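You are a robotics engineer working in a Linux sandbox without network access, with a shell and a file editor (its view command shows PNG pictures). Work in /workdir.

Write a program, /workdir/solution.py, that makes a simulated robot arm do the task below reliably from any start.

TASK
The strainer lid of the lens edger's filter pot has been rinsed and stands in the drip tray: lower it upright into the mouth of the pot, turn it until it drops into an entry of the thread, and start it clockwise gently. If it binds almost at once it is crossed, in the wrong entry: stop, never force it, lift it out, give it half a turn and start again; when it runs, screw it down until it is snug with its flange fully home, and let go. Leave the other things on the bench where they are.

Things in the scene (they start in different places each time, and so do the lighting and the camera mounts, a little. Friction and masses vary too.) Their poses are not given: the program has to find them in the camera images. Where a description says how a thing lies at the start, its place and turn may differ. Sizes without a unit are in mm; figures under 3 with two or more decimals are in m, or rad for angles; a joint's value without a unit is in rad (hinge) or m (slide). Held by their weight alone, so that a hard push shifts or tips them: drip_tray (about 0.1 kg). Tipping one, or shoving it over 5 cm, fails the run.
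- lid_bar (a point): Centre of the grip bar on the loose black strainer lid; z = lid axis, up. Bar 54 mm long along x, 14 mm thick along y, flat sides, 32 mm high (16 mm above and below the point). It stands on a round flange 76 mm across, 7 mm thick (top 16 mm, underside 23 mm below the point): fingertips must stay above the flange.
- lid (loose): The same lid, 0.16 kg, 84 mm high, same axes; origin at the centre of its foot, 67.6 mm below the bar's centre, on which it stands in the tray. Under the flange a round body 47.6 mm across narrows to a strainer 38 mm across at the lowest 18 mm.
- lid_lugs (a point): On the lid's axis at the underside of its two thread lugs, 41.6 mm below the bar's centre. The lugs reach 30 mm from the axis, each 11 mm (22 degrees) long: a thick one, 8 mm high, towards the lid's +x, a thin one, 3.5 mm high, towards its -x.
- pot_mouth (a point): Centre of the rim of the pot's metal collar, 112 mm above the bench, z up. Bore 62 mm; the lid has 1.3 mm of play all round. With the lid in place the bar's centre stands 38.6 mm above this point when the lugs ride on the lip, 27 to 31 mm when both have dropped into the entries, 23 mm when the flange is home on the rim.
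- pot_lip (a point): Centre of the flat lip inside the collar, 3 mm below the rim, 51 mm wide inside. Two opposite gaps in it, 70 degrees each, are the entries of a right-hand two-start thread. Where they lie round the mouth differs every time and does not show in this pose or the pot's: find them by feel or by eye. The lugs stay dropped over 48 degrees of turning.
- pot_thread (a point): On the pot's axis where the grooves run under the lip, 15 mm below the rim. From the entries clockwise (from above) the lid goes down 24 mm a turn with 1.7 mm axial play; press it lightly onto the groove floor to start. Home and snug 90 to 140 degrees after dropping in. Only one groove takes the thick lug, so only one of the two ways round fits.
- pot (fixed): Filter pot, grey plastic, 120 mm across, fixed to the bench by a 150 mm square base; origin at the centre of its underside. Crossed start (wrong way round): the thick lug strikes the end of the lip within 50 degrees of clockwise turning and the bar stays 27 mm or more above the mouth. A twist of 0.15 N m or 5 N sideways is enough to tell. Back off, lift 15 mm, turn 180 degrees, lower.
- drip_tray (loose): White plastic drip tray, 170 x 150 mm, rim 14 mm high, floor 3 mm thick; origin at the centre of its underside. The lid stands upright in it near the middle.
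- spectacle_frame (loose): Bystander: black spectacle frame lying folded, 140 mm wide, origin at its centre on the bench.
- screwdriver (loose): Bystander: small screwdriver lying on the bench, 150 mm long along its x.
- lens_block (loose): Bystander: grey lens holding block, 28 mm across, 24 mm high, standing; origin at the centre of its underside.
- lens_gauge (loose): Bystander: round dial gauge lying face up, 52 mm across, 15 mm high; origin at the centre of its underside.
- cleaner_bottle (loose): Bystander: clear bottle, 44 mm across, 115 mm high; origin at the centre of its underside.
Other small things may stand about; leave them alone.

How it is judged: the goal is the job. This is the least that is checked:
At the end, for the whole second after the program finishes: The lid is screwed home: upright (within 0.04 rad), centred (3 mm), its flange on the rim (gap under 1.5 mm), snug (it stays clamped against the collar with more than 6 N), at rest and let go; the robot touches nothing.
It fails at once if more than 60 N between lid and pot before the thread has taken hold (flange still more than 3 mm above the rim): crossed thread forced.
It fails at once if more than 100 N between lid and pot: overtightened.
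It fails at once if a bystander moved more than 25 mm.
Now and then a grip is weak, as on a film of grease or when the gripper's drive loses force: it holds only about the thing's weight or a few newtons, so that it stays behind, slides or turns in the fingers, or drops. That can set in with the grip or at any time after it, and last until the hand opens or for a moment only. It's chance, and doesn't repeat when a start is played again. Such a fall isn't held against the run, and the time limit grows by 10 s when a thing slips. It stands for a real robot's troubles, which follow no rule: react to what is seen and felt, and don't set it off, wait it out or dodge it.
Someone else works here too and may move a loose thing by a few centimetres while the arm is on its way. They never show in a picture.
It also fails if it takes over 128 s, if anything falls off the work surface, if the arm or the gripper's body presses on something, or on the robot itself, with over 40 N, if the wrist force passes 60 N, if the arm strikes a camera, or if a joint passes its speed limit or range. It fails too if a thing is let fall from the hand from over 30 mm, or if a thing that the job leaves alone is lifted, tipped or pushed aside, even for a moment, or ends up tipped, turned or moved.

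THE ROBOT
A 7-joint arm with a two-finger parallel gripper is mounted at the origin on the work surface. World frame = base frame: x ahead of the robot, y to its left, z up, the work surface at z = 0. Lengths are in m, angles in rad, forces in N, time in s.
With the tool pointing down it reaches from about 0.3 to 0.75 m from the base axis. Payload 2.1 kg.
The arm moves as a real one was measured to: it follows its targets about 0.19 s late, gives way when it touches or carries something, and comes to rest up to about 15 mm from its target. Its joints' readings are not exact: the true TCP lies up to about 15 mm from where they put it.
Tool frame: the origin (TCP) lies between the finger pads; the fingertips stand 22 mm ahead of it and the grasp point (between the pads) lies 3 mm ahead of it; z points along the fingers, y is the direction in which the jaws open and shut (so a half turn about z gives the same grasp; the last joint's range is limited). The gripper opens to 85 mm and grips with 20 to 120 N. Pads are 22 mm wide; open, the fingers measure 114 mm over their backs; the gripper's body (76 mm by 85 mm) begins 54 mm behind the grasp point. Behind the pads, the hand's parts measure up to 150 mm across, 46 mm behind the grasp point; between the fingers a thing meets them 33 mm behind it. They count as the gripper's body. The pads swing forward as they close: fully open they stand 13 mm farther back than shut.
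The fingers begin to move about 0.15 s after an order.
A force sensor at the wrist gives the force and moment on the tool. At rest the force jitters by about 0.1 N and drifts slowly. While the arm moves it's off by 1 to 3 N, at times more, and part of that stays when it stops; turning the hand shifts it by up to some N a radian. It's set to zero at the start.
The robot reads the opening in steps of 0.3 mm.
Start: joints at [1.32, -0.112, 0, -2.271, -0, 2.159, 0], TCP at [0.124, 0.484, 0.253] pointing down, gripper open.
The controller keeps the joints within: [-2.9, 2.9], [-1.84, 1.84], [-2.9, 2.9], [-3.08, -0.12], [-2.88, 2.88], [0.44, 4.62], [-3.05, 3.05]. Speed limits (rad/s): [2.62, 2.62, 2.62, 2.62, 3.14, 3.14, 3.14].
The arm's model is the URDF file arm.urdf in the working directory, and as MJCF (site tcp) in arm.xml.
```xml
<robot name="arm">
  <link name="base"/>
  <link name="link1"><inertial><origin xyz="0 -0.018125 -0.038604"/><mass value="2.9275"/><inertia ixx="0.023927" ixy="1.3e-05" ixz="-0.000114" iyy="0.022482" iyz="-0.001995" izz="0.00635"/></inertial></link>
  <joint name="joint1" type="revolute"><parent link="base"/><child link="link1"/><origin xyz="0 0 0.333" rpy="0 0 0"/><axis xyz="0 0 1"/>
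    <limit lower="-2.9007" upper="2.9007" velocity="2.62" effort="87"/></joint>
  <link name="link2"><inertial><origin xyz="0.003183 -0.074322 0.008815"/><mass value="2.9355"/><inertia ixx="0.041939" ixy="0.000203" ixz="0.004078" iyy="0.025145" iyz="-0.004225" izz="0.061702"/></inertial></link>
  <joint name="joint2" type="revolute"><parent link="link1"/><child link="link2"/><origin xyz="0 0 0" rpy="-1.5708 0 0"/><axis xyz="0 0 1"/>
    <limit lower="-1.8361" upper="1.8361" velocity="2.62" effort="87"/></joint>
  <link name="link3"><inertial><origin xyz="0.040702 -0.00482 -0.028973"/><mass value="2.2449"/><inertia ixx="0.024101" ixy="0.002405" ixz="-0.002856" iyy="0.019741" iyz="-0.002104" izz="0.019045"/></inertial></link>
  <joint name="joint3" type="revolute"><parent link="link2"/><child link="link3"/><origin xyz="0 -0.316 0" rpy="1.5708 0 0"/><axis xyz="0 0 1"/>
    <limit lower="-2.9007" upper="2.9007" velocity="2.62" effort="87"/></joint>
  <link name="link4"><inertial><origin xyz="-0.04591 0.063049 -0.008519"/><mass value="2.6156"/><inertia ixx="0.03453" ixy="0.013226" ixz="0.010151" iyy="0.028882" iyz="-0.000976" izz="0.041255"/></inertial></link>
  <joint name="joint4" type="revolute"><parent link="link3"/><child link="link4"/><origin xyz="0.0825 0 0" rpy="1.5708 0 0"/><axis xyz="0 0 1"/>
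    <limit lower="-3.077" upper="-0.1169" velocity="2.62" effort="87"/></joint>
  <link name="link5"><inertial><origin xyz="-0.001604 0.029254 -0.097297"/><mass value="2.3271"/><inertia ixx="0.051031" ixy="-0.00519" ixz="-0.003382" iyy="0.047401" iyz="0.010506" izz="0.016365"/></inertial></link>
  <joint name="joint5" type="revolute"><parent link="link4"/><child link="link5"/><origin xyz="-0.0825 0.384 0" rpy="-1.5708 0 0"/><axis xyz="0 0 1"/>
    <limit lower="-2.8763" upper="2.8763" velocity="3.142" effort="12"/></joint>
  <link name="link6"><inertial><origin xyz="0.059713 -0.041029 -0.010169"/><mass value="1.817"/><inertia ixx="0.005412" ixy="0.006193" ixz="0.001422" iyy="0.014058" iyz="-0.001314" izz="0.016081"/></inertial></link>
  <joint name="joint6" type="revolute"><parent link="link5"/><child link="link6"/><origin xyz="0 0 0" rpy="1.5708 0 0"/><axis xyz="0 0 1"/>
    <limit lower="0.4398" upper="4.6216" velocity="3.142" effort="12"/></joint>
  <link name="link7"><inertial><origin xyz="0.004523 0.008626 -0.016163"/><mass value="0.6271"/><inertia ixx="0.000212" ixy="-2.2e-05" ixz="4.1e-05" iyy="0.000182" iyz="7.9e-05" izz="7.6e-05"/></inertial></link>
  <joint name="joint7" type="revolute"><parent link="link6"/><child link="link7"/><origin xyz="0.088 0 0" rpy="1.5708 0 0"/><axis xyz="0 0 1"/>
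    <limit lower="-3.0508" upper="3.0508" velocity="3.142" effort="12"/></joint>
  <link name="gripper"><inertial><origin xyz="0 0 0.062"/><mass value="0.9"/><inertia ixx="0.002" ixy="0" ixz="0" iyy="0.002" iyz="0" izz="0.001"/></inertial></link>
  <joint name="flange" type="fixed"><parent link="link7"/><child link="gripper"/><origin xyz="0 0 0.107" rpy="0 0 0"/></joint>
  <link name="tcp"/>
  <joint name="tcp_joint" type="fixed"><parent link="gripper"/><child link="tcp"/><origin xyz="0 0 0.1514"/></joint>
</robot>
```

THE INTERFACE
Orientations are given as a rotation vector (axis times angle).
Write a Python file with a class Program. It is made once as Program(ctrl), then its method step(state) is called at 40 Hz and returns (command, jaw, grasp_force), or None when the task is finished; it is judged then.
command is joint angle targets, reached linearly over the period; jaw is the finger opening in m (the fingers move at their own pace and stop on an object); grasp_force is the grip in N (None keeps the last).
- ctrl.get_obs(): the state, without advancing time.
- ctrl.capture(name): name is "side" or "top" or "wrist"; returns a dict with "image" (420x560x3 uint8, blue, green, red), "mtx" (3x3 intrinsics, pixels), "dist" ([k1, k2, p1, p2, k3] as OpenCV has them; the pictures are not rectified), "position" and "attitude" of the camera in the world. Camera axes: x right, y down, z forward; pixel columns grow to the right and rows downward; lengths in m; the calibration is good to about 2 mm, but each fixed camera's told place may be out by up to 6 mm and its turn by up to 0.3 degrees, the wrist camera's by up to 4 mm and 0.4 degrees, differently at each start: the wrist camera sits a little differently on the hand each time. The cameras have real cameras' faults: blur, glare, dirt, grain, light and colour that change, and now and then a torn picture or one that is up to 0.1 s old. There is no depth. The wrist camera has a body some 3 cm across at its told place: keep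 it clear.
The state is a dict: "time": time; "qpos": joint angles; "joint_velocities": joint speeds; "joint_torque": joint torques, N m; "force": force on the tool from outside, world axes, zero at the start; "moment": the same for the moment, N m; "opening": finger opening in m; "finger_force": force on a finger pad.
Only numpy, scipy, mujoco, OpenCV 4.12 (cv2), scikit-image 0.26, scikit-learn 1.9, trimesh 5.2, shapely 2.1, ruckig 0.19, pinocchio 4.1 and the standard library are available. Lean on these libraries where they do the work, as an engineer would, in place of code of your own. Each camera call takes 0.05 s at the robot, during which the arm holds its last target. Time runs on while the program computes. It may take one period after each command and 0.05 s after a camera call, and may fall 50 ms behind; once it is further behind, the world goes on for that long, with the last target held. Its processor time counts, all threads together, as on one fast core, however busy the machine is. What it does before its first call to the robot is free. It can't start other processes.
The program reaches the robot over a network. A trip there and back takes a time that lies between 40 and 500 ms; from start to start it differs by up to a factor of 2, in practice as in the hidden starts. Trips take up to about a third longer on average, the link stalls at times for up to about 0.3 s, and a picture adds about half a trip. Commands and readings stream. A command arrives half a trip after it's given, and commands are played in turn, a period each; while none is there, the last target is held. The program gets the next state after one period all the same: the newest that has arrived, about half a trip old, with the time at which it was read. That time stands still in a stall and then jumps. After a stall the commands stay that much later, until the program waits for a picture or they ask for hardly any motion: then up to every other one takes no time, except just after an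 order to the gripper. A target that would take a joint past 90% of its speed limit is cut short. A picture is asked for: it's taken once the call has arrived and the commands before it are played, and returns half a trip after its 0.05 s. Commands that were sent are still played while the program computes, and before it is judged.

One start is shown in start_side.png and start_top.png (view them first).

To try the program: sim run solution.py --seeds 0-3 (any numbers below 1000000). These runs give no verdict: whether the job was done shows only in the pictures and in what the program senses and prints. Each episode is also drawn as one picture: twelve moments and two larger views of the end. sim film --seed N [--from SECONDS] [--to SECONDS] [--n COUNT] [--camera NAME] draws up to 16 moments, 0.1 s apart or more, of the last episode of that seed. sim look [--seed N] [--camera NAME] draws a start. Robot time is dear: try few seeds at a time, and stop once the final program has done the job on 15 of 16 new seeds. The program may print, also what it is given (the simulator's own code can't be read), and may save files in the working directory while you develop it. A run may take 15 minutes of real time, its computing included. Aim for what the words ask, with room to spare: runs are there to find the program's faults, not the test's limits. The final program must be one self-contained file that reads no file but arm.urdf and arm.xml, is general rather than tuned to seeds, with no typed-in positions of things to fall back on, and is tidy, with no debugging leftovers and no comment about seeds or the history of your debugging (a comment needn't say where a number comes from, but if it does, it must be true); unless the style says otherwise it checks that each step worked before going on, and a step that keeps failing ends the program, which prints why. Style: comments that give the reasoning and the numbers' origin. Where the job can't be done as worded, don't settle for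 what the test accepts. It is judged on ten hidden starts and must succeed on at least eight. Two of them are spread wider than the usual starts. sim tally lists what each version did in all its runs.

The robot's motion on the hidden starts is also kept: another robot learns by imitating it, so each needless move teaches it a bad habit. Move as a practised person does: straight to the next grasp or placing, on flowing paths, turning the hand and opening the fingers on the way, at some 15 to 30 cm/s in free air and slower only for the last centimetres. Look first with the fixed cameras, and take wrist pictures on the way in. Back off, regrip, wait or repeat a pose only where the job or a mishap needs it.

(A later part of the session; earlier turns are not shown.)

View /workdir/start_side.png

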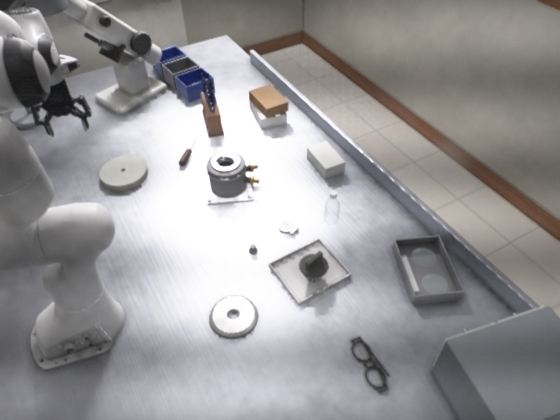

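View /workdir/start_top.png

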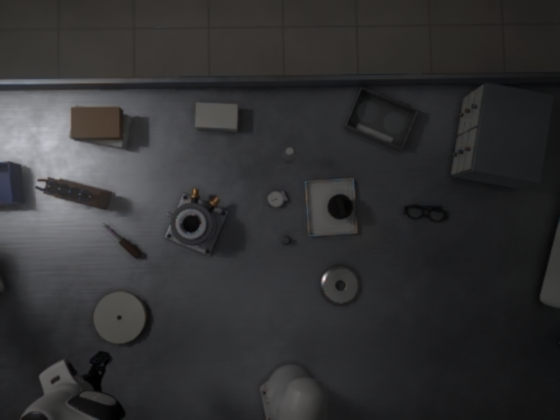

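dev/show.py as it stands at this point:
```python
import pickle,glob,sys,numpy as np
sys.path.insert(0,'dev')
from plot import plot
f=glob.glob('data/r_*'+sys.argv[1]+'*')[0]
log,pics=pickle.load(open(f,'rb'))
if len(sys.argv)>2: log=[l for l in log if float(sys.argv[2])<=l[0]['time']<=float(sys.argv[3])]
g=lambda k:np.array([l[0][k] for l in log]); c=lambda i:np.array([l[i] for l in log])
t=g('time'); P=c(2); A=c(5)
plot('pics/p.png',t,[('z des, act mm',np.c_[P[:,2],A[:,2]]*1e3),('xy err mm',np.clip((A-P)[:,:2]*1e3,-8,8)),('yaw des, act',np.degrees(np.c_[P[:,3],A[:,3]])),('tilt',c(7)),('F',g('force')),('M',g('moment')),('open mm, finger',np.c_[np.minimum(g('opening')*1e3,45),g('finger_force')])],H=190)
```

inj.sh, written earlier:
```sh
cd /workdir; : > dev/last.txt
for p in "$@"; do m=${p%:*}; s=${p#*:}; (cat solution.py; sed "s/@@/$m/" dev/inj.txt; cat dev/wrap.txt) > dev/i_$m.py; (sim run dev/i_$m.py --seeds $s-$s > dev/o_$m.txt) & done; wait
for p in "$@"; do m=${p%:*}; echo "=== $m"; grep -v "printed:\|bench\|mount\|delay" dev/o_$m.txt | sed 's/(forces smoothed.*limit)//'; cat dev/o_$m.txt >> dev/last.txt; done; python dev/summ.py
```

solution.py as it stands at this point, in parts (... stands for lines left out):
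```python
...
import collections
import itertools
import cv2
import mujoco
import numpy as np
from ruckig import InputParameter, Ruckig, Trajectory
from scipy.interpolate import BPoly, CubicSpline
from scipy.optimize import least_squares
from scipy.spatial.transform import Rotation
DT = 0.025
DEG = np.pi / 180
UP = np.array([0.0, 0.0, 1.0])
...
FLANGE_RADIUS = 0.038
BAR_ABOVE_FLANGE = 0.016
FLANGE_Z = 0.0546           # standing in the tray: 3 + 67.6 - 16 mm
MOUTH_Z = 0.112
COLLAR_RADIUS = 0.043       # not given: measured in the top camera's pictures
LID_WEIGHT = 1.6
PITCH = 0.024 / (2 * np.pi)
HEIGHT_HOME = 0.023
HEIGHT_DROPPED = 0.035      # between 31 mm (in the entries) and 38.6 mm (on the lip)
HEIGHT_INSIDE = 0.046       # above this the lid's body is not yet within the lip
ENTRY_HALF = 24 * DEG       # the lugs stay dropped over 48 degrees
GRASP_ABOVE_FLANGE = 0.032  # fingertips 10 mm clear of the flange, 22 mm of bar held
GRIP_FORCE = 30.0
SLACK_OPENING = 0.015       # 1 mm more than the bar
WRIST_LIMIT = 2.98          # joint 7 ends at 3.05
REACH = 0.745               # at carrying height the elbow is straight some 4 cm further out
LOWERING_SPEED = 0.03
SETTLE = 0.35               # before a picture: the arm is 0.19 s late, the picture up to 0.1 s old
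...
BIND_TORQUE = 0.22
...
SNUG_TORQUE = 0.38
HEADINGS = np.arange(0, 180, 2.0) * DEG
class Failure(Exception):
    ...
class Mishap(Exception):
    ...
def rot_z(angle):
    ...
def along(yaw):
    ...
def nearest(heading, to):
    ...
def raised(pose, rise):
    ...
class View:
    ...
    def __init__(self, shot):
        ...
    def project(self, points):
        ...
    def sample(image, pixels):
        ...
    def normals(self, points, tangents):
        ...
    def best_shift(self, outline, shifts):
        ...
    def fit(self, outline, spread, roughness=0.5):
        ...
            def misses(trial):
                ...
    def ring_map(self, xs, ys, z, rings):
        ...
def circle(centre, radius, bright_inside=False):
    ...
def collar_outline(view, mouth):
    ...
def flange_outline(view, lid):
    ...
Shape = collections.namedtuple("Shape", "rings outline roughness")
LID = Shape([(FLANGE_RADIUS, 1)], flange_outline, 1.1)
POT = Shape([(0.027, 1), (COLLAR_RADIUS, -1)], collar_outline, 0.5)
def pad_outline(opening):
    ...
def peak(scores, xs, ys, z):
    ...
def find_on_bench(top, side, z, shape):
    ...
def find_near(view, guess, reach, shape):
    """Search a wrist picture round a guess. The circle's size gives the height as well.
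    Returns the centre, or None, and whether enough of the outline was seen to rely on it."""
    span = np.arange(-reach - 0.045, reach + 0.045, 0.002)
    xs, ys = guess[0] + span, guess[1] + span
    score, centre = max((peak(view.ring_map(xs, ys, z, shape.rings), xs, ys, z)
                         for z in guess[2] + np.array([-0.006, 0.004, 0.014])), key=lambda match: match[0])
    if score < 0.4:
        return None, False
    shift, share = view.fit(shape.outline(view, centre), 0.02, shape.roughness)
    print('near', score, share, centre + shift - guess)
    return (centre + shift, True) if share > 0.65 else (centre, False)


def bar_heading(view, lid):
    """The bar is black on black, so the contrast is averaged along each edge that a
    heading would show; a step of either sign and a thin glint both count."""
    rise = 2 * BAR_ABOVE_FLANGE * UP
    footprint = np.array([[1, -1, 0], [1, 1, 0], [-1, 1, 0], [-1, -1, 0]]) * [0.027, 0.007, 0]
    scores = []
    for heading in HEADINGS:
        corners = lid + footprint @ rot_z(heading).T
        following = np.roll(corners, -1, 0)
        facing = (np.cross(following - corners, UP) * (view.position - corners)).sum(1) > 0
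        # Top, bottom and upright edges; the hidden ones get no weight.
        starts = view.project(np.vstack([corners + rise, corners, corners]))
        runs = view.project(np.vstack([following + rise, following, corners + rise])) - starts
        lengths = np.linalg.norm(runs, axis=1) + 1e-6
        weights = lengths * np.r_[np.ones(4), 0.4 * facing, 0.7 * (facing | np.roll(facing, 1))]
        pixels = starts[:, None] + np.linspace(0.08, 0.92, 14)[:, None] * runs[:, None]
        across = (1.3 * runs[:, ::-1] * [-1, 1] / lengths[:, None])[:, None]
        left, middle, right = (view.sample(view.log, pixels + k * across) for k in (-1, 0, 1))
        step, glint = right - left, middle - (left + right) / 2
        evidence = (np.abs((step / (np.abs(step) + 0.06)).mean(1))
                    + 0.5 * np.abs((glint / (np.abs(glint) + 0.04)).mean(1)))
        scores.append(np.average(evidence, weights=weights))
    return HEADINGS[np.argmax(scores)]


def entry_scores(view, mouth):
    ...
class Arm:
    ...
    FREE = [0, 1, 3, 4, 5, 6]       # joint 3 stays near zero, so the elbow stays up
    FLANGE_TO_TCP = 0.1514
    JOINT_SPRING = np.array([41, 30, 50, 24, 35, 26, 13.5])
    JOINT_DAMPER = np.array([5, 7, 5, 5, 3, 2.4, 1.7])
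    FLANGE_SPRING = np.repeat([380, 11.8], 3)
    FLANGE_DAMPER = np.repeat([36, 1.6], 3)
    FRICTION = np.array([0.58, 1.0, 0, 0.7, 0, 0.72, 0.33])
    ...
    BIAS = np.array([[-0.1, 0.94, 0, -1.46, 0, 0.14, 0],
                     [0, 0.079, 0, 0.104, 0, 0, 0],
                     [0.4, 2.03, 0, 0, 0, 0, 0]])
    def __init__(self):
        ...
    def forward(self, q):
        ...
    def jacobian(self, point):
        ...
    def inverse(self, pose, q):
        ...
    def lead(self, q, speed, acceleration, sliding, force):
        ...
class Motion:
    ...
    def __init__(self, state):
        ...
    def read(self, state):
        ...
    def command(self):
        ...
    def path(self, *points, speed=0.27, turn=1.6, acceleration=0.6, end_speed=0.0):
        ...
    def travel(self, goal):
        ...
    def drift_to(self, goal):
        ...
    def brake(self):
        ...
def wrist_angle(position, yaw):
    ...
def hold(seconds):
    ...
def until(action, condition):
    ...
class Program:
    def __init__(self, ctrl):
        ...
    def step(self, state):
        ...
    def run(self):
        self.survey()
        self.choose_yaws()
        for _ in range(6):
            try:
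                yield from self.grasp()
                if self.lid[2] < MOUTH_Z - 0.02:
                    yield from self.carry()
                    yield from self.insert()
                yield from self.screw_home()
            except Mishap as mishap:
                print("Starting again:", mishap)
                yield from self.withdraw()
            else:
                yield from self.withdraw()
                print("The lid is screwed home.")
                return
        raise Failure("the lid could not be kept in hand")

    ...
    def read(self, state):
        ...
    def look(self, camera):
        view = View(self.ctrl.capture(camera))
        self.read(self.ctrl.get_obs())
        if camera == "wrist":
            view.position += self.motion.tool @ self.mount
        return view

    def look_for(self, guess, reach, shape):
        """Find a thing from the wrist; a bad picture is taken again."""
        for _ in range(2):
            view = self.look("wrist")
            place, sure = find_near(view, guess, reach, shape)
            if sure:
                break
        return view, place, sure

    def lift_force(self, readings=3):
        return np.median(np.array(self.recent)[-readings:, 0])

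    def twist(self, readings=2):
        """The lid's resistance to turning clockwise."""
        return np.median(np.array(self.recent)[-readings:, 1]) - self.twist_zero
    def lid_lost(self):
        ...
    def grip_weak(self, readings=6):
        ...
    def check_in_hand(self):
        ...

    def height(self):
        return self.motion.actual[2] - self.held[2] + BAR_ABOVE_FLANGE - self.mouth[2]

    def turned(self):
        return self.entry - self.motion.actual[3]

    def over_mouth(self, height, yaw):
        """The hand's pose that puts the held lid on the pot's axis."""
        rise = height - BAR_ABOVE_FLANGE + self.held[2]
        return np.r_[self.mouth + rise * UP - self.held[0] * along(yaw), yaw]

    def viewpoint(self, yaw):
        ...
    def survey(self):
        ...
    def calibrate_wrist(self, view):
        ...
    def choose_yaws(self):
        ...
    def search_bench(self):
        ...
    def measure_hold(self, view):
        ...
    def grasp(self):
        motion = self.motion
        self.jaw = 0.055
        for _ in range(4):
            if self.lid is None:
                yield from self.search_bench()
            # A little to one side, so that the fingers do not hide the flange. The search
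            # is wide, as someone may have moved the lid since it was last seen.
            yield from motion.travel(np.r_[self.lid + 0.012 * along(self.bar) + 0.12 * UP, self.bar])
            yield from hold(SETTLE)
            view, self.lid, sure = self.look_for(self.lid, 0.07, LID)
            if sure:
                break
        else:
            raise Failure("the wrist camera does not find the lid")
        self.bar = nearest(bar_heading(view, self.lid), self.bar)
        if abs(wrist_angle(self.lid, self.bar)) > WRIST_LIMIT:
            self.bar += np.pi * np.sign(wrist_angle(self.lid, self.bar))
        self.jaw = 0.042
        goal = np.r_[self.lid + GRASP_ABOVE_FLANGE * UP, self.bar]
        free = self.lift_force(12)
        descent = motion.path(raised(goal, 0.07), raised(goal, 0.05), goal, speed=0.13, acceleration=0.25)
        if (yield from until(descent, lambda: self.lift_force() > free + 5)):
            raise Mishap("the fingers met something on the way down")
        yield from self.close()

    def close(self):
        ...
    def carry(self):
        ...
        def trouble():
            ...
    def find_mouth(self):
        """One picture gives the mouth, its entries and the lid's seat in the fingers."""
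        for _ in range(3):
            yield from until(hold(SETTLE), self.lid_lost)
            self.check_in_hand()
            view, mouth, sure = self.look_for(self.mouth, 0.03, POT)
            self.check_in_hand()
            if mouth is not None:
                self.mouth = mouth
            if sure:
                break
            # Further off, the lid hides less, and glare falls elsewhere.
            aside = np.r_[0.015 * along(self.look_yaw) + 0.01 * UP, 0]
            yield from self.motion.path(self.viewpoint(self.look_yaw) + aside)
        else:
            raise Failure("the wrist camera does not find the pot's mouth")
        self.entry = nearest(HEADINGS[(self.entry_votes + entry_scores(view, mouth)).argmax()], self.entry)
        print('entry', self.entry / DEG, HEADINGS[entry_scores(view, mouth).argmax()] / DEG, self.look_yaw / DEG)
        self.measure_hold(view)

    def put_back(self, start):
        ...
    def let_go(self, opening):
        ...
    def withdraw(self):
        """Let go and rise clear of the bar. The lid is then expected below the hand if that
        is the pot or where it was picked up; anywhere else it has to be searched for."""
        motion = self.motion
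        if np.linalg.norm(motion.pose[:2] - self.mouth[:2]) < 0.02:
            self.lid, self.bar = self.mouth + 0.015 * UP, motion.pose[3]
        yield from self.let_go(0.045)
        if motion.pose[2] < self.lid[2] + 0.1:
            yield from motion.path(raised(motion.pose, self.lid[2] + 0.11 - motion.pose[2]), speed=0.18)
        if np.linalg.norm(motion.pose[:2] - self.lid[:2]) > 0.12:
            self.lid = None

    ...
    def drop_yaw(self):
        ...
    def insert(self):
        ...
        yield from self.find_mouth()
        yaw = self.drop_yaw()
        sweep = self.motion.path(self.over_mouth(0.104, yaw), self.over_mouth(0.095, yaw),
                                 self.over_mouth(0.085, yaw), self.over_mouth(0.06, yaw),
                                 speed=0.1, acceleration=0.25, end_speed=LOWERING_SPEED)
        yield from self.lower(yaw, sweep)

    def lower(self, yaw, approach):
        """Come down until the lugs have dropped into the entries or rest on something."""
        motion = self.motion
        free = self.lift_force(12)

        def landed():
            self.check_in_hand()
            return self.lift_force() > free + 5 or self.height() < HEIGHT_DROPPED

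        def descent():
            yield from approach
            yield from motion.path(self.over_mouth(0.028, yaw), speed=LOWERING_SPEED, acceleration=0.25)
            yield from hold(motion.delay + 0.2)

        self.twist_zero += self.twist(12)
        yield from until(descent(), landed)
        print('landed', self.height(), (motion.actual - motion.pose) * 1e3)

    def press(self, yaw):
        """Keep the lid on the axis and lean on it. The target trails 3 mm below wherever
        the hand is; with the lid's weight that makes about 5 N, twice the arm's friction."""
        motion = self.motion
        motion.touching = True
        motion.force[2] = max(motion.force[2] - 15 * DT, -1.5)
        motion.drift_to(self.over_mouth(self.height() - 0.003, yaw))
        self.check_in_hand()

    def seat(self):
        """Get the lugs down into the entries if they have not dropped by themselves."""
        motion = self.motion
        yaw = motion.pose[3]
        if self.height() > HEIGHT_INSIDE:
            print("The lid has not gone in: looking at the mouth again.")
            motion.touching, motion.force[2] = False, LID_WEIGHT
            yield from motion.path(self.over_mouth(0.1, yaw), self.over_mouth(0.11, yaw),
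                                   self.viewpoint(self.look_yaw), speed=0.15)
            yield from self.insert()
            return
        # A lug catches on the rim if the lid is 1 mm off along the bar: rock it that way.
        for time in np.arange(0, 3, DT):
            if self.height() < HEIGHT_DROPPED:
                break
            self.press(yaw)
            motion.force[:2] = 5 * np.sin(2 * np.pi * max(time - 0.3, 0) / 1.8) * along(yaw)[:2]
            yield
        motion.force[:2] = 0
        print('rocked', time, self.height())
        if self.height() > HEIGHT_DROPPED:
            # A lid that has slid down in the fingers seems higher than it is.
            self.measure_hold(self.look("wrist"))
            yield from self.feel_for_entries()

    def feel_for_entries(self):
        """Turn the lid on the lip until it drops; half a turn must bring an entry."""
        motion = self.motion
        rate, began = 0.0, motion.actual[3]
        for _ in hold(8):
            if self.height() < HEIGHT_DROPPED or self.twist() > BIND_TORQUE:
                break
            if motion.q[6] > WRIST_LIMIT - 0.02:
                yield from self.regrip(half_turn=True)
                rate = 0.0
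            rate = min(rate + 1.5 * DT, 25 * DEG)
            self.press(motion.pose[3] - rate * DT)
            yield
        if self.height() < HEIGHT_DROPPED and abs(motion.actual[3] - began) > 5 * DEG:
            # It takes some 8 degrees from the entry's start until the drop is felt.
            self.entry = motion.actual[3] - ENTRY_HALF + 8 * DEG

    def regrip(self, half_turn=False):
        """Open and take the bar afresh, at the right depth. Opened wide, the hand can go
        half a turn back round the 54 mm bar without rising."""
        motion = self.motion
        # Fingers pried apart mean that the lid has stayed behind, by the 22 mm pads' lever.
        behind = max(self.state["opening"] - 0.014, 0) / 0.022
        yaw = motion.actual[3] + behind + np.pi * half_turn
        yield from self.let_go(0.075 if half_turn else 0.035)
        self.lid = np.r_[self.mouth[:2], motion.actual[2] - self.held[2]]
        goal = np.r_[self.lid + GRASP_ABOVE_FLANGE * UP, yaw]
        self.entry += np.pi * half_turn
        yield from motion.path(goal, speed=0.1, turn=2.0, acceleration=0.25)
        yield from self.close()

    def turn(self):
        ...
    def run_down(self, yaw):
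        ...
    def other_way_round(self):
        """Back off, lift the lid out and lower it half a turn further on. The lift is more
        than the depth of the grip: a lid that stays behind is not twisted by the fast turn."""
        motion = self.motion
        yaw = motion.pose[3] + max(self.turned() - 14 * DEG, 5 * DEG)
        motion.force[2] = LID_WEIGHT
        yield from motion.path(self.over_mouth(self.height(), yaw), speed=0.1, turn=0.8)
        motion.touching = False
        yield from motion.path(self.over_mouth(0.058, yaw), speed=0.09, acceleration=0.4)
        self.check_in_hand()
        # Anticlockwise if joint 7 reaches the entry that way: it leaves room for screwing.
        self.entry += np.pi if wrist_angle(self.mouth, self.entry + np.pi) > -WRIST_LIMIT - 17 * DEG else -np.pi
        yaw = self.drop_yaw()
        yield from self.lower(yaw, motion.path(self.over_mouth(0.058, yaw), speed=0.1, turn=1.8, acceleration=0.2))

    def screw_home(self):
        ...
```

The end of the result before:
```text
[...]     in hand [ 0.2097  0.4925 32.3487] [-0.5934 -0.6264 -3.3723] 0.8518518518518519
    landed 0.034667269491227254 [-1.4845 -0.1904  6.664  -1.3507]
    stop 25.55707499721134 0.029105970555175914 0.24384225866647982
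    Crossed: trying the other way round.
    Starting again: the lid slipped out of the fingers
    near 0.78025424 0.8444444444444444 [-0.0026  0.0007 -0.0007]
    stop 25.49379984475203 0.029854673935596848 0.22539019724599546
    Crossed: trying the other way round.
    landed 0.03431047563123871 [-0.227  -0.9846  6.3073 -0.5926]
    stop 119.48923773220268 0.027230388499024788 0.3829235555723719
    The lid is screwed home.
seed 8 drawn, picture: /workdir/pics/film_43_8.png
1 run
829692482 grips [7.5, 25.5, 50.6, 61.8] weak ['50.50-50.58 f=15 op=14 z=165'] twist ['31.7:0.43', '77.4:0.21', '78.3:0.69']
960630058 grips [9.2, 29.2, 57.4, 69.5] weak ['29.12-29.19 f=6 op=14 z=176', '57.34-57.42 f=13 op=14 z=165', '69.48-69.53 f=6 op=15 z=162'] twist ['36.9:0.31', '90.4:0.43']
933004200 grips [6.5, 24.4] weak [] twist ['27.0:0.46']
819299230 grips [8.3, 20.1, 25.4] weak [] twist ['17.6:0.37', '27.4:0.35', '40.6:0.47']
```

```bash
cd /workdir; python dev/show.py 410829692482 12 34; cp pics/p.png pics/p1.png;  python dev/show.py 410960630058 14 39
```

View /workdir/pics/p1.png

View /workdir/pics/p.png

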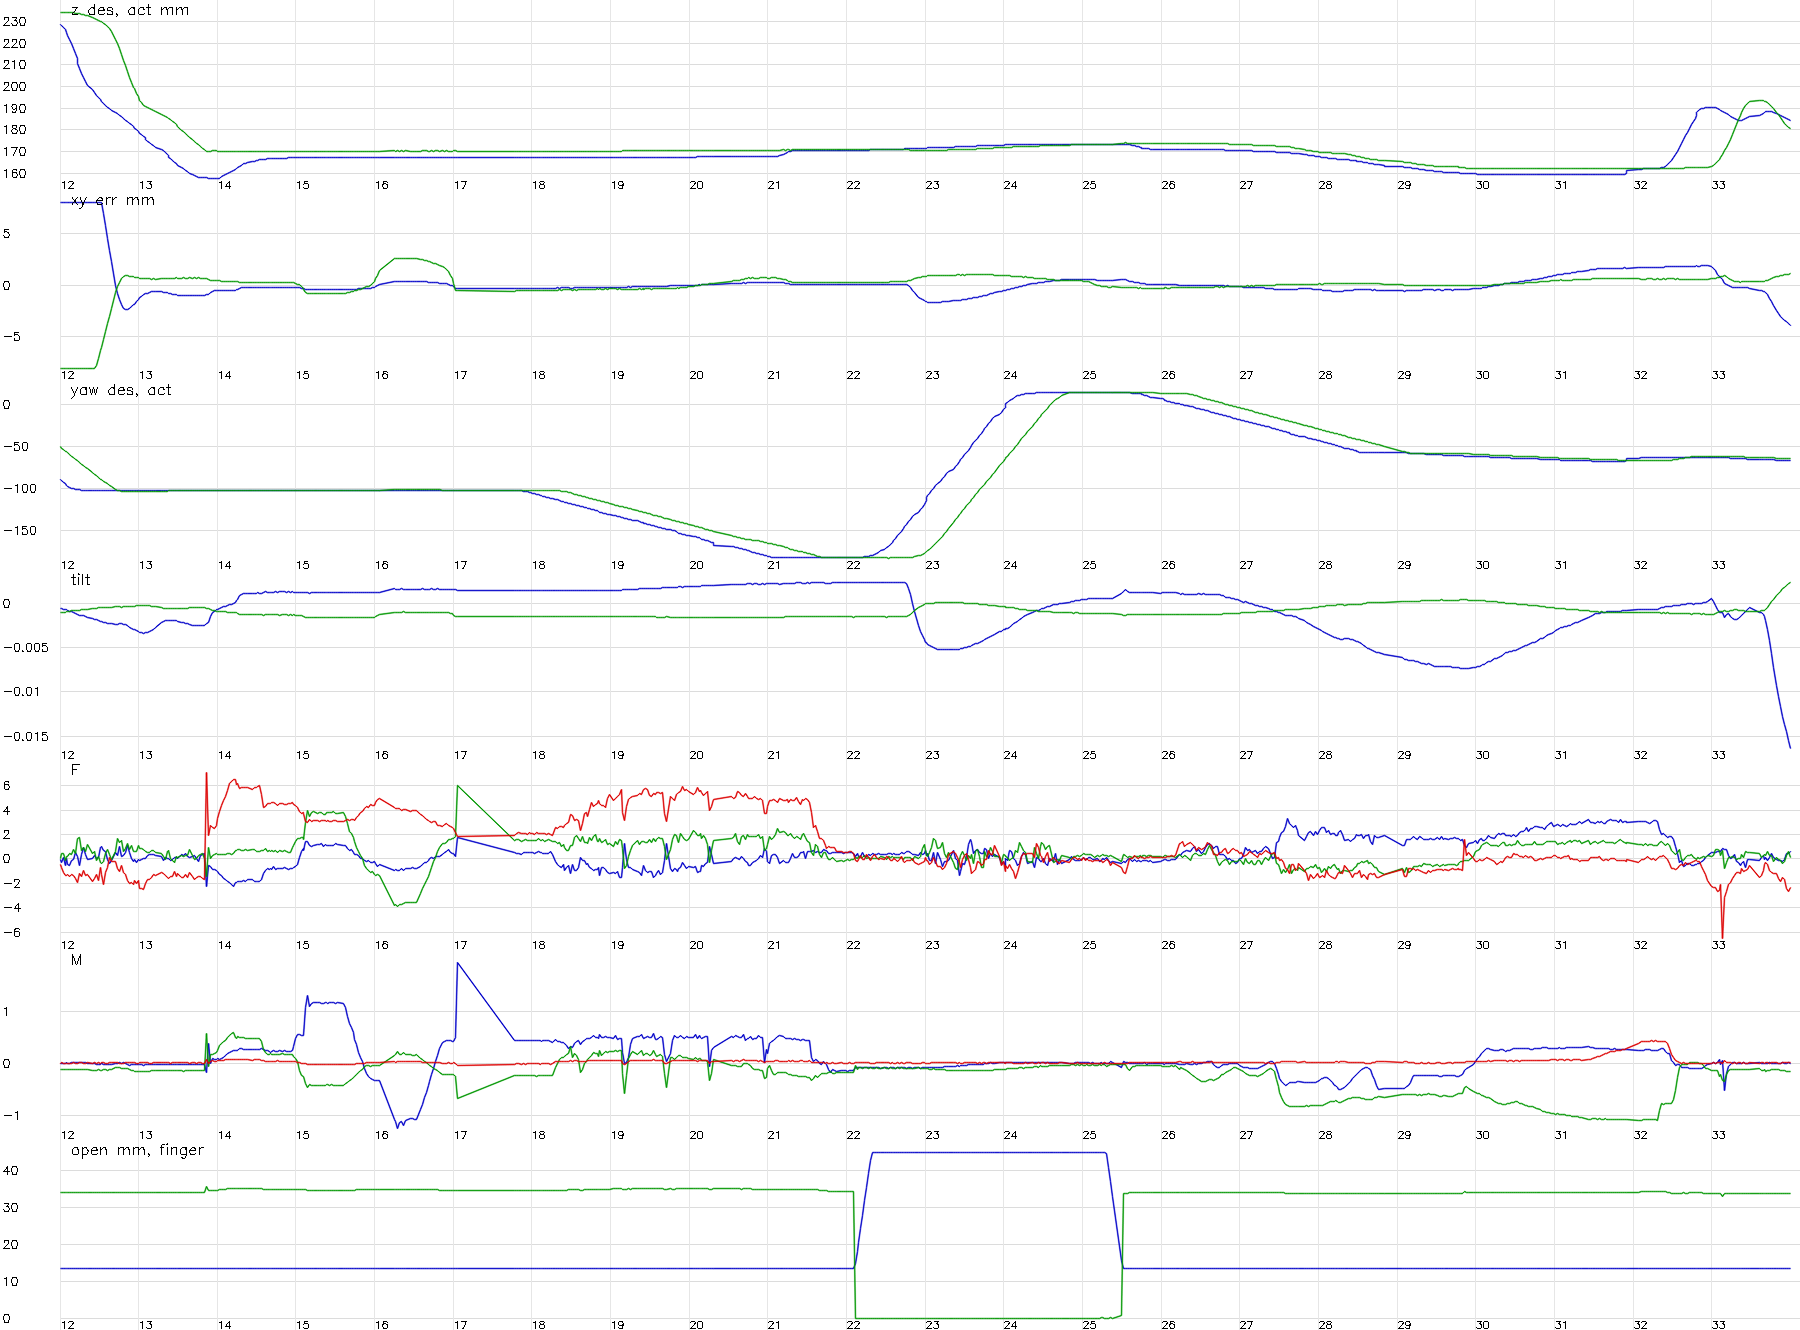

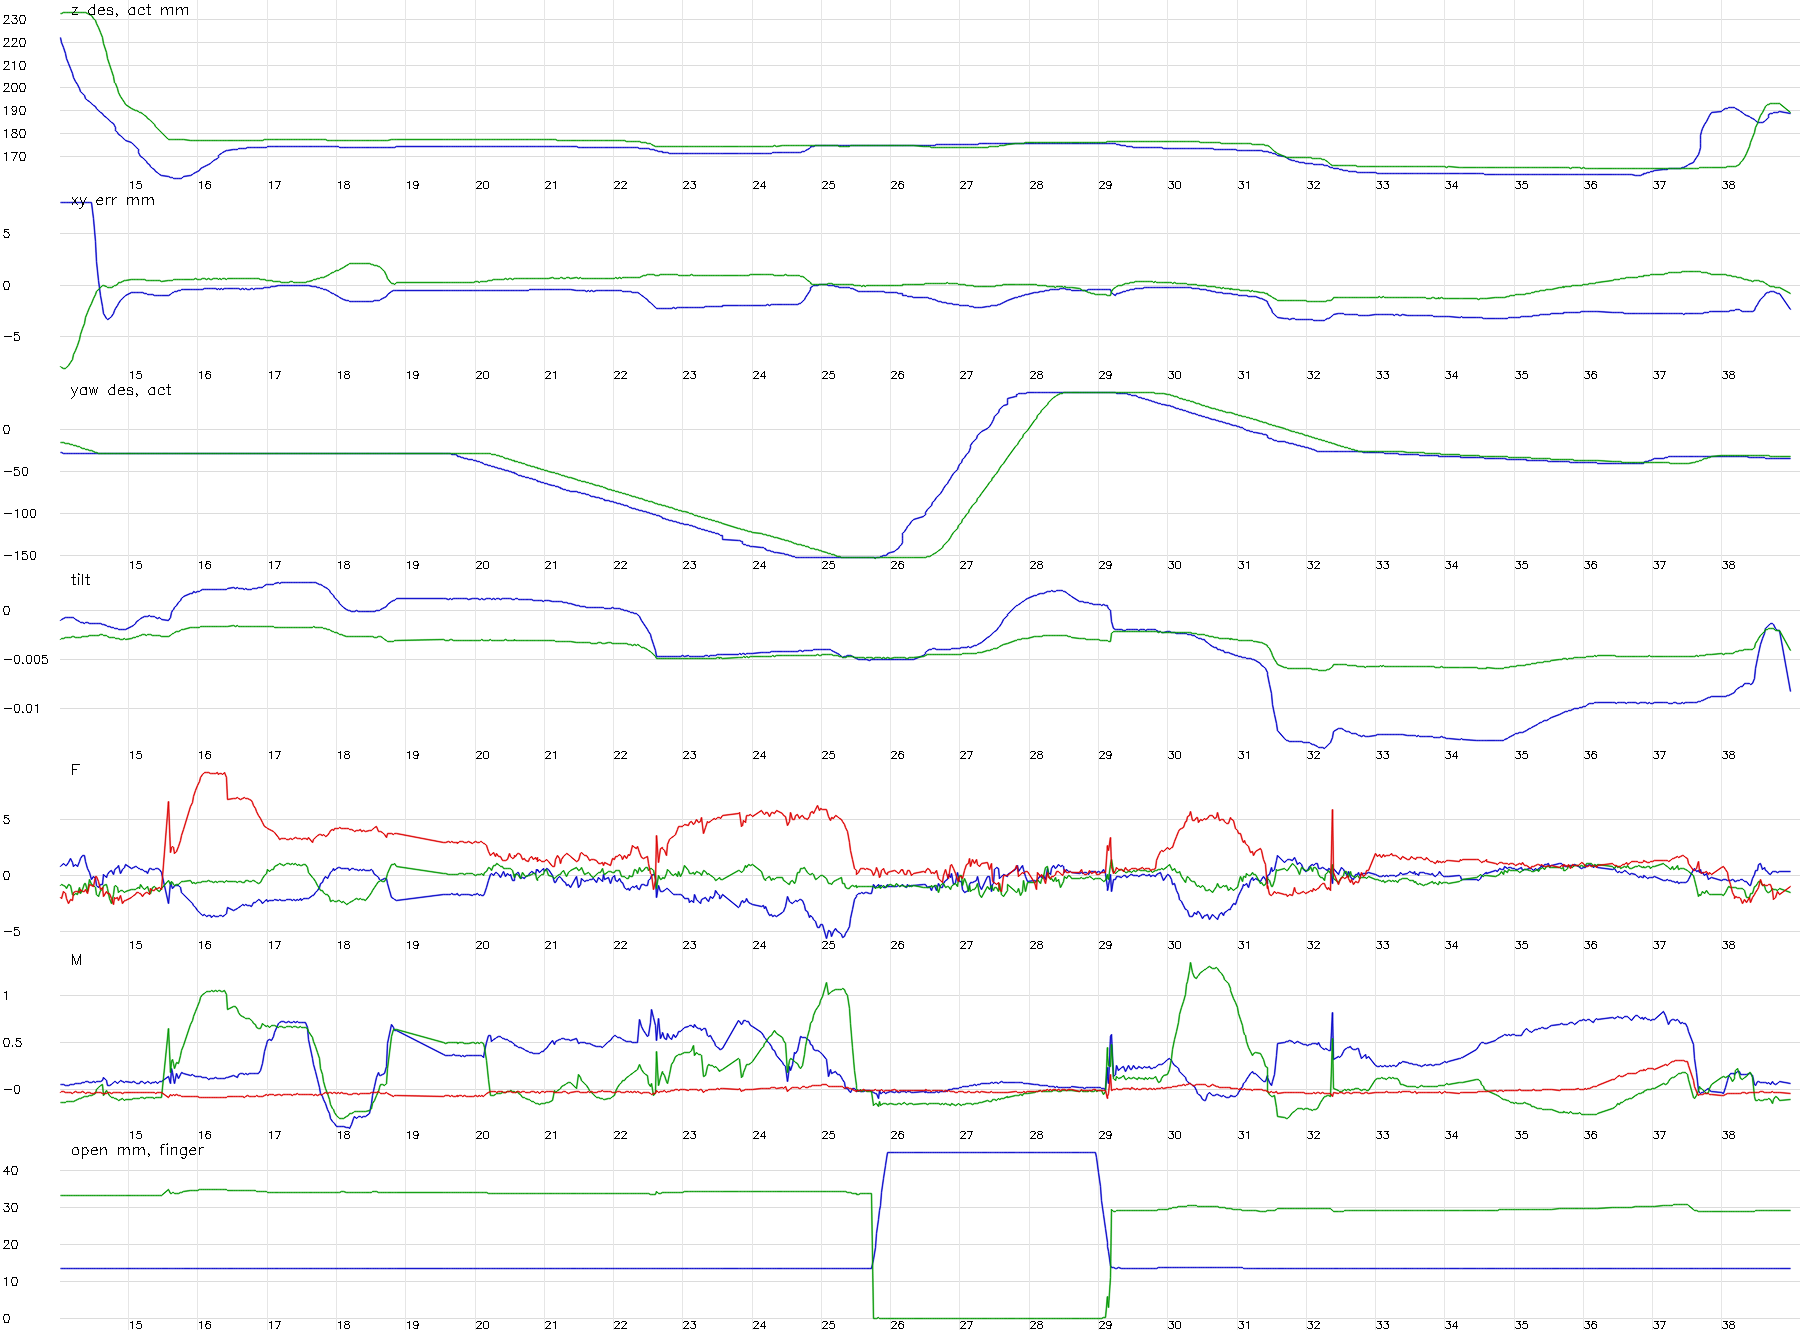

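```bash
cd /workdir; cat > dev/p3.py <<'E'
import pickle,glob,sys,numpy as np,cv2
r=[]
for k,ii in [('410960630058',(4,6)),('410819299230',(3,))]:
    log,pics=pickle.load(open(glob.glob('data/r_*'+k+'*')[0],'rb')); W=[p for p in pics if p[0]=='wrist']
    for i in ii:
        im=W[i][1]['image'][100:320,160:380].astype(np.float32); r.append(cv2.resize((255*(im/im.max())**.6).astype(np.uint8),(600,600),interpolation=cv2.INTER_CUBIC))
cv2.imwrite('pics/z.png',np.hstack(r))
E
python dev/p3.py
```

View /workdir/pics/z.png

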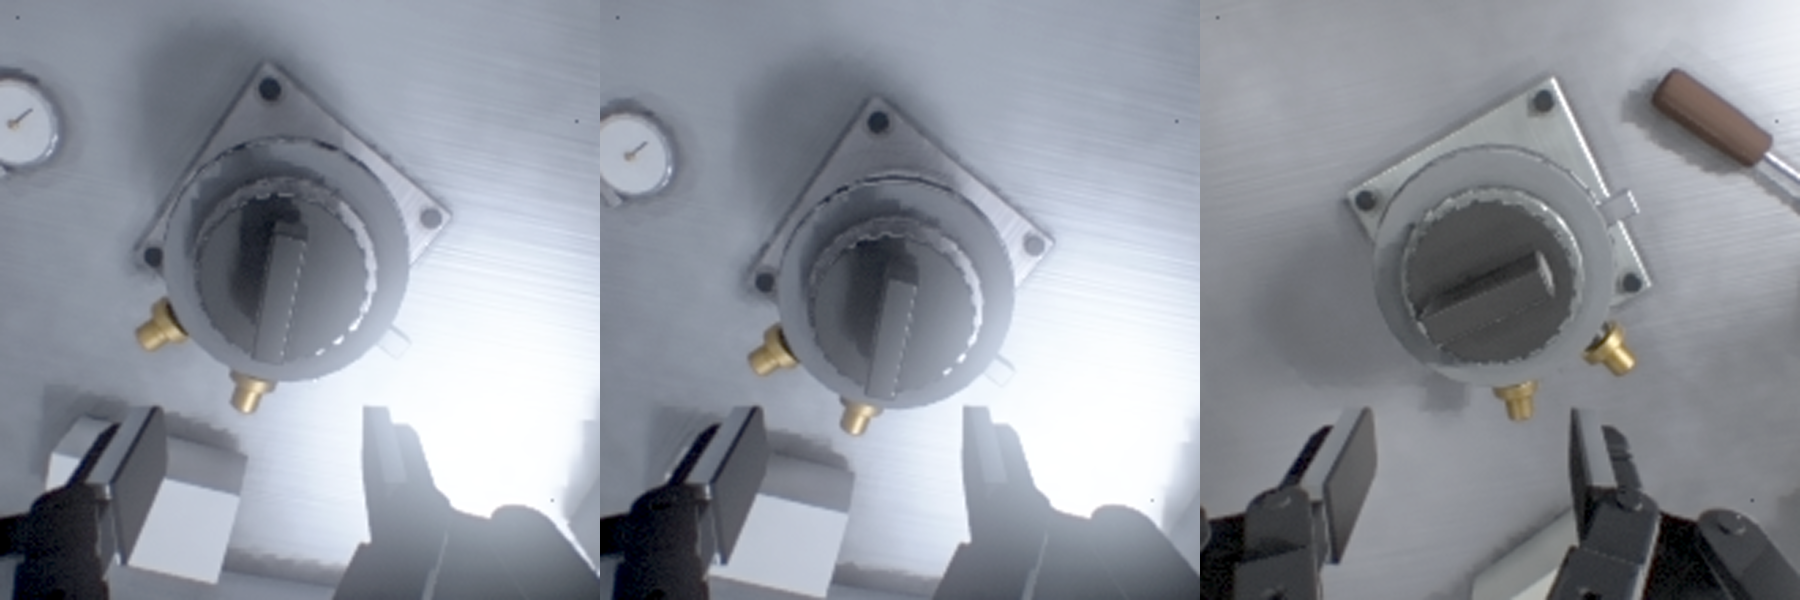

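```bash
cd /workdir; python - <<'E'
s=open('solution.py').read()
def R(a,b):
    global s
    assert s.count(a)==1,a
    s=s.replace(a,b)
def B(a,b,new):
    global s
    i=s.index(a); j=s.index(b,i); s=s[:i]+new+s[j:]
R('''def bar_heading(''','''def find_in_pot(view, mouth):
    """The lid shows poorly against the pot, but there only its height is unknown."""
    lid = mouth + view.best_shift(flange_outline(view, mouth), np.arange(0.005, 0.032, 0.001)[:, None] * UP)
    shift, share = view.fit(flange_outline(view, lid), np.array([3e-4, 3e-4, 0.003]), LID.roughness)
    print('in pot', lid + shift - mouth, share)
    return (lid + shift, True) if share > 0.45 else (None, False)


def bar_heading(''')
R("share > 0.65 else (centre","share > 0.7 else (centre")
B("    def look_for(","    def lift_force",'''    def look_for(self, finder, *where):
        """Find a thing from the wrist; a bad picture is taken again."""
        for _ in range(2):
            view = self.look("wrist")
            place, sure = finder(view, *where)
            if sure:
                break
        return view, place, sure

''')
R('''            view, self.lid, sure = self.look_for(self.lid, 0.07, LID)
''','''            if self.at_mouth(self.lid):
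                view, self.lid, sure = self.look_for(find_in_pot, self.mouth)
            else:
                view, self.lid, sure = self.look_for(find_near, self.lid, 0.07, LID)
''')
R("self.look_for(self.mouth, 0.03, POT)","self.look_for(find_near, self.mouth, 0.03, POT)")
R("if self.lid[2] < MOUTH_Z - 0.02:","if not self.at_mouth(self.lid):")
R("if np.linalg.norm(motion.pose[:2] - self.mouth[:2]) < 0.02:","if self.at_mouth(motion.pose):")
R('''    def over_mouth(''','''    def at_mouth(self, place):
        return np.linalg.norm(place[:2] - self.mouth[:2]) < 0.035

    def over_mouth(''')
R("def lower(self, yaw, approach):","def lower(self, yaw, approach=()):")
R('''        self.check_in_hand()
        # Anticlockwise''','''        # Anticlockwise''')
R('''        yield from self.lower(yaw, motion.path(self.over_mouth(0.058, yaw), speed=0.1, turn=1.8, acceleration=0.2))
''','''        half_turn = motion.path(self.over_mouth(0.058, yaw), speed=0.1, turn=1.8, acceleration=0.2)
        if (yield from until(half_turn, self.lid_lost)):
            yield from motion.brake()
        self.check_in_hand()
        yield from self.lower(yaw)
''')
B("    def press(","    def seat",'''    def press(self, yaw, depth=0.003):
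        """Keep the lid on the axis and lean on it. The target trails below wherever the hand
        is: 3 mm and the lid's weight make about 5 N, twice the arm's friction."""
        motion = self.motion
        motion.touching = True
        motion.force[2] = max(motion.force[2] - 15 * DT, -1.5)
        motion.drift_to(self.over_mouth(self.height() - depth, yaw))
        self.check_in_hand()

''')
B("        # A lug catches on the rim","        motion.force[:2] = 0",'''        # With so little play a lug can catch on the rim, or the body on the lip. Rock the lid
        # along the bar, across it and along it again, harder as it goes on.
        for time in np.arange(-0.3, 4.8, DT):
            if self.height() < HEIGHT_DROPPED:
                break
            self.press(yaw, depth=0.005)
            swing = (6 + time) * np.sin(2 * np.pi * max(time, 0) / 1.6)
            motion.force[:2] = swing * along(yaw + np.pi / 2 * (time // 1.6))[:2]
            yield
''')
R('''            if motion.q[6] > WRIST_LIMIT - 0.02:
                yield from self.regrip(half_turn=True)
                rate = 0.0
            rate = min(rate + 1.5 * DT, 25 * DEG)
            self.press(motion.pose[3] - rate * DT)
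''','''            if motion.q[6] > WRIST_LIMIT - 0.02:
                # Let the hand catch up first: the last degrees may still bring the drop.
                if (yield from until(hold(motion.delay + 0.2), lambda: self.height() < HEIGHT_DROPPED)):
                    break
                yield from self.regrip(half_turn=True)
                rate = 0.0
            rate = min(rate + 1.5 * DT, 25 * DEG)
            self.press(motion.pose[3] - rate * DT, depth=0.01)     # deep enough to drop at once
''')
R('''        # Fingers pried apart''','''        yield from until(hold(1), lambda: abs(motion.actual[3] - motion.pose[3]) < 2 * DEG)
        # Fingers pried apart''')
open('solution.py','w').write(s)
E
cat > dev/p4.py <<'E'
import pickle,glob,sys
sys.path.insert(0,'.')
from solution import *
import solution
A=Arm(); np.set_printoptions(precision=4,suppress=True)
for k,ii in [('410960630058',(4,5,6)),('410819299230',(3,)),('410829692482',(4,)),('281160575',(3,)),('376646347',(3,)),('526941566',(3,)),('343039201',(3,)),('356067580',(3,)),('392835144',(3,))]:
    log,pics=pickle.load(open(glob.glob('data/r_*'+k+'*')[0],'rb')); W=[p for p in pics if p[0]=='wrist']
    def V(p):
        v=View(p[1]); v.position+=A.forward(p[2]['qpos'])[1]@p[3]; return v
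    solution.print=lambda *a:None
    m=find_on_bench(View(pics[0][1]),View(pics[1][1]),.112,POT); m,_=find_near(V(W[2]),m,.03,POT); solution.print=print
    for i in ii:
        l,_=find_in_pot(V(W[i]),m); R=A.forward(W[i][2]['qpos'])[1]; print(k,l is not None and (bar_heading(V(W[i]),l)/DEG-np.arctan2(R[1,0],R[0,0])/DEG+90)%180-90)
E
python dev/p4.py; sh dev/inj.sh entry:14 off3:15 off15:17 drop:18
```

```text
in pot [-0.0002 -0.0011  0.0174] 0.9555555555555556
410960630058 -12.68863401580927
in pot [-0.0001 -0.001   0.0173] 0.9555555555555556
410960630058 -10.690352656229436
in pot [ 0.0001 -0.0011  0.0172] 0.9111111111111111
410960630058 -12.669673302925275
in pot [-0.0022  0.0004  0.0136] 0.8555555555555555
410819299230 -66.07935736523407
in pot [ 0.0001 -0.0013  0.0165] 0.8777777777777778
410829692482 2.7618131501661196
in pot [-0.0002  0.001   0.0056] 0.8111111111111111
281160575 2.672805831575431
=== entry
seed 14: ran (57.63 s, 0.42 s of it while the program computed)
  peaks : {'wrist_N': 9.85, 'joint_speed': 0.66}
    /workdir/data/r_1799217607154958241.pkl
    survey [0.4634 0.1217 0.0546] [ 0.6233 -0.1241  0.112 ] 170.0 142.0
    near 0.88095903 0.9333333333333333 [ 0.0118 -0.0056  0.0031]
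    near 0.65461284 0.8777777777777778 [ 0.0086 -0.0114  0.0037]
    entry -40.00000000000001 138.0 -38.0
    in hand [ 0.7065  0.6589 30.8703] [-1.3208  0.5759 -1.5317] 0.9074074074074074
    landed 0.04087342407224025 [-0.3524  0.3487 12.8734 -1.1812]
    rocked 4.775000000000005 0.04107625408118269
    in hand [ 0.0461  0.2879 30.1044] [-0.4082  0.1073 -1.0041] 0.8518518518518519
    stop 27.433375887888012 0.03060851366769289 0.22944241243410662
    Crossed: trying the other way round.
    landed 0.034828711006717236 [-0.4409  0.3452  6.8287 -1.4705]
    stop 120.99283965066674 0.027607034827000762 0.3841444811905535
    The lid is screwed home.
seed 14 drawn, picture: /workdir/pics/film_45_14.png
1 run
=== off3
seed 15: ran (35.33 s, 0.22 s of it while the program computed)
  peaks : {'wrist_N': 9.64, 'joint_speed': 0.3}
    /workdir/data/r_1799217606980944368.pkl
    survey [ 0.6345 -0.2116  0.0546] [0.6476 0.2231 0.112 ] 42.0 166.0
    near 0.82346725 0.8333333333333334 [ 0.0083 -0.0109  0.0064]
    near 0.69749165 0.8777777777777778 [ 0.0107 -0.0067  0.0044]
    entry -15.999999999999996 164.0 -13.999999999999995
    in hand [-0.0558  0.1124 32.294 ] [-0.9502 -0.0853 -0.788 ] 0.9074074074074074
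    landed 0.044584187027030514 [-0.4766  0.6208 16.5842 -1.716 ]
    rocked 2.5000000000000027 0.03461247816068627
    stop 116.34940174721545 0.02657317724803701 0.38025513275078743
    The lid is screwed home.
seed 15 drawn, picture: /workdir/pics/film_44_15.png
1 run
=== off15
seed 17: ran (47.56 s, 0.37 s of it while the program computed)
  peaks : {'wrist_N': 12.71, 'joint_speed': 0.66}
    /workdir/data/r_1799217607136086234.pkl
    survey [ 0.4831 -0.1603  0.0546] [0.6558 0.138  0.112 ] 14.0 24.0
    near 0.89554465 0.9333333333333333 [ 0.0135 -0.0129  0.0034]
    near 0.709603 0.8888888888888888 [ 0.0158 -0.0093  0.0055]
    entry 24.0 24.0 24.0
    in hand [-0.1036  0.3758 31.5645] [-0.4643  0.4389  0.1704] 0.9090909090909091
    landed 0.06677976397269021 [ 0.9072 -1.4206 19.4942 -8.7334]
    The lid has not gone in: looking at the mouth again.
    near 0.73402846 0.9888888888888889 [-0.0145 -0.0064 -0.0013]
    entry 26.0 26.0 24.0
    in hand [-0.3358  0.2195 31.6497] [-0.3342  0.4576 -0.5815] 0.9272727272727272
    landed 0.03444518447321543 [-0.1018 -0.2284  6.4452 -1.8468]
    stop 26.16923894712612 0.028221326254571577 0.22212687874862597
    Crossed: trying the other way round.
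    landed 0.034621423581728594 [-0.5685 -0.0573  6.6214 -1.6527]
    stop 119.00644983615354 0.02550529263610596 0.3945014007853088
    The lid is screwed home.
seed 17 drawn, picture: /workdir/pics/film_46_17.png
1 run
=== drop
seed 18: ran (27.02 s, 0.45 s of it while the program computed)
  peaks : {'wrist_N': 2.79, 'joint_speed': 0.22}
    /workdir/data/r_1799217607194326258.pkl
    survey [0.4636 0.2831 0.0546] [ 0.5607 -0.2306  0.112 ] 132.0 150.0
    near 0.82209945 0.9111111111111111 [ 0.0079 -0.0009  0.0038]
    Starting again: the grip gave way
    near 0.73168343 0.6333333333333333 [ 0.0062  0.0017 -0.0004]
    near 0.71892214 0.5777777777777777 [0.0057 0.0024 0.0011]
    near 0.7142186 0.6444444444444445 [ 0.0032 -0.0034 -0.0041]
    near 0.72344804 0.6333333333333333 [ 0.0031 -0.0034 -0.0037]
    near 0.724596 0.6444444444444445 [ 0.0018 -0.0022  0.0027]
    near 0.7221734 0.6444444444444445 [ 0.002  -0.0024  0.0019]
    near 0.72735226 0.6222222222222222 [ 0.0029 -0.003  -0.0009]
    near 0.72117186 0.6222222222222222 [ 0.0029 -0.0029 -0.0011]
    Stopped: the wrist camera does not find the lid
seed 18 drawn, picture: /workdir/pics/film_47_18.png
1 run
154958241 grips [7.5, 28.0] weak ['28.00-28.05 f=0 op=13 z=174'] twist ['37.1:0.43', '53.6:0.48']
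980944368 grips [9.4] weak [] twist ['30.8:0.44']
136086234 grips [8.4, 31.2] weak ['31.13-31.18 f=0 op=13 z=162'] twist ['21.9:0.45', '43.7:0.51']
194326258 grips [7.4, 9.2] weak ['8.81-8.91 f=0 op=14 z=215', '9.20-9.50 f=0 op=0 z=236'] twist []
Traceback (most recent call last):
  File "/workdir/dev/p4.py", line 13, in <module>
    l,_=find_in_pot(V(W[i]),m); R=A.forward(W[i][2]['qpos'])[1]; print(k,l is not None and (bar_heading(V(W[i]),l)/DEG-np.arctan2(R[1,0],R[0,0])/DEG+90)%180-90)
        ~~~~~~~~~~~^^^^^^^^^^^
  File "/workdir/solution.py", line 225, in find_in_pot
    lid = mouth + view.best_shift(flange_outline(view, mouth), np.arange(0.005, 0.032, 0.001)[:, None] * UP)
                                  ~~~~~~~~~~~~~~^^^^^^^^^^^^^
  File "/workdir/solution.py", line 169, in flange_outline
    points, tangents = circle(lid, FLANGE_RADIUS)
                       ~~~~~~^^^^^^^^^^^^^^^^^^^^
  File "/workdir/solution.py", line 160, in circle
    return centre + radius * radial, np.cross(UP, radial) * (-1 if bright_inside else 1)
           ~~~~~~~^~~~~~~~~~~~~~~~~
TypeError: unsupported operand type(s) for +: 'NoneType' and 'float'
```

View /workdir/pics/film_47_18.png

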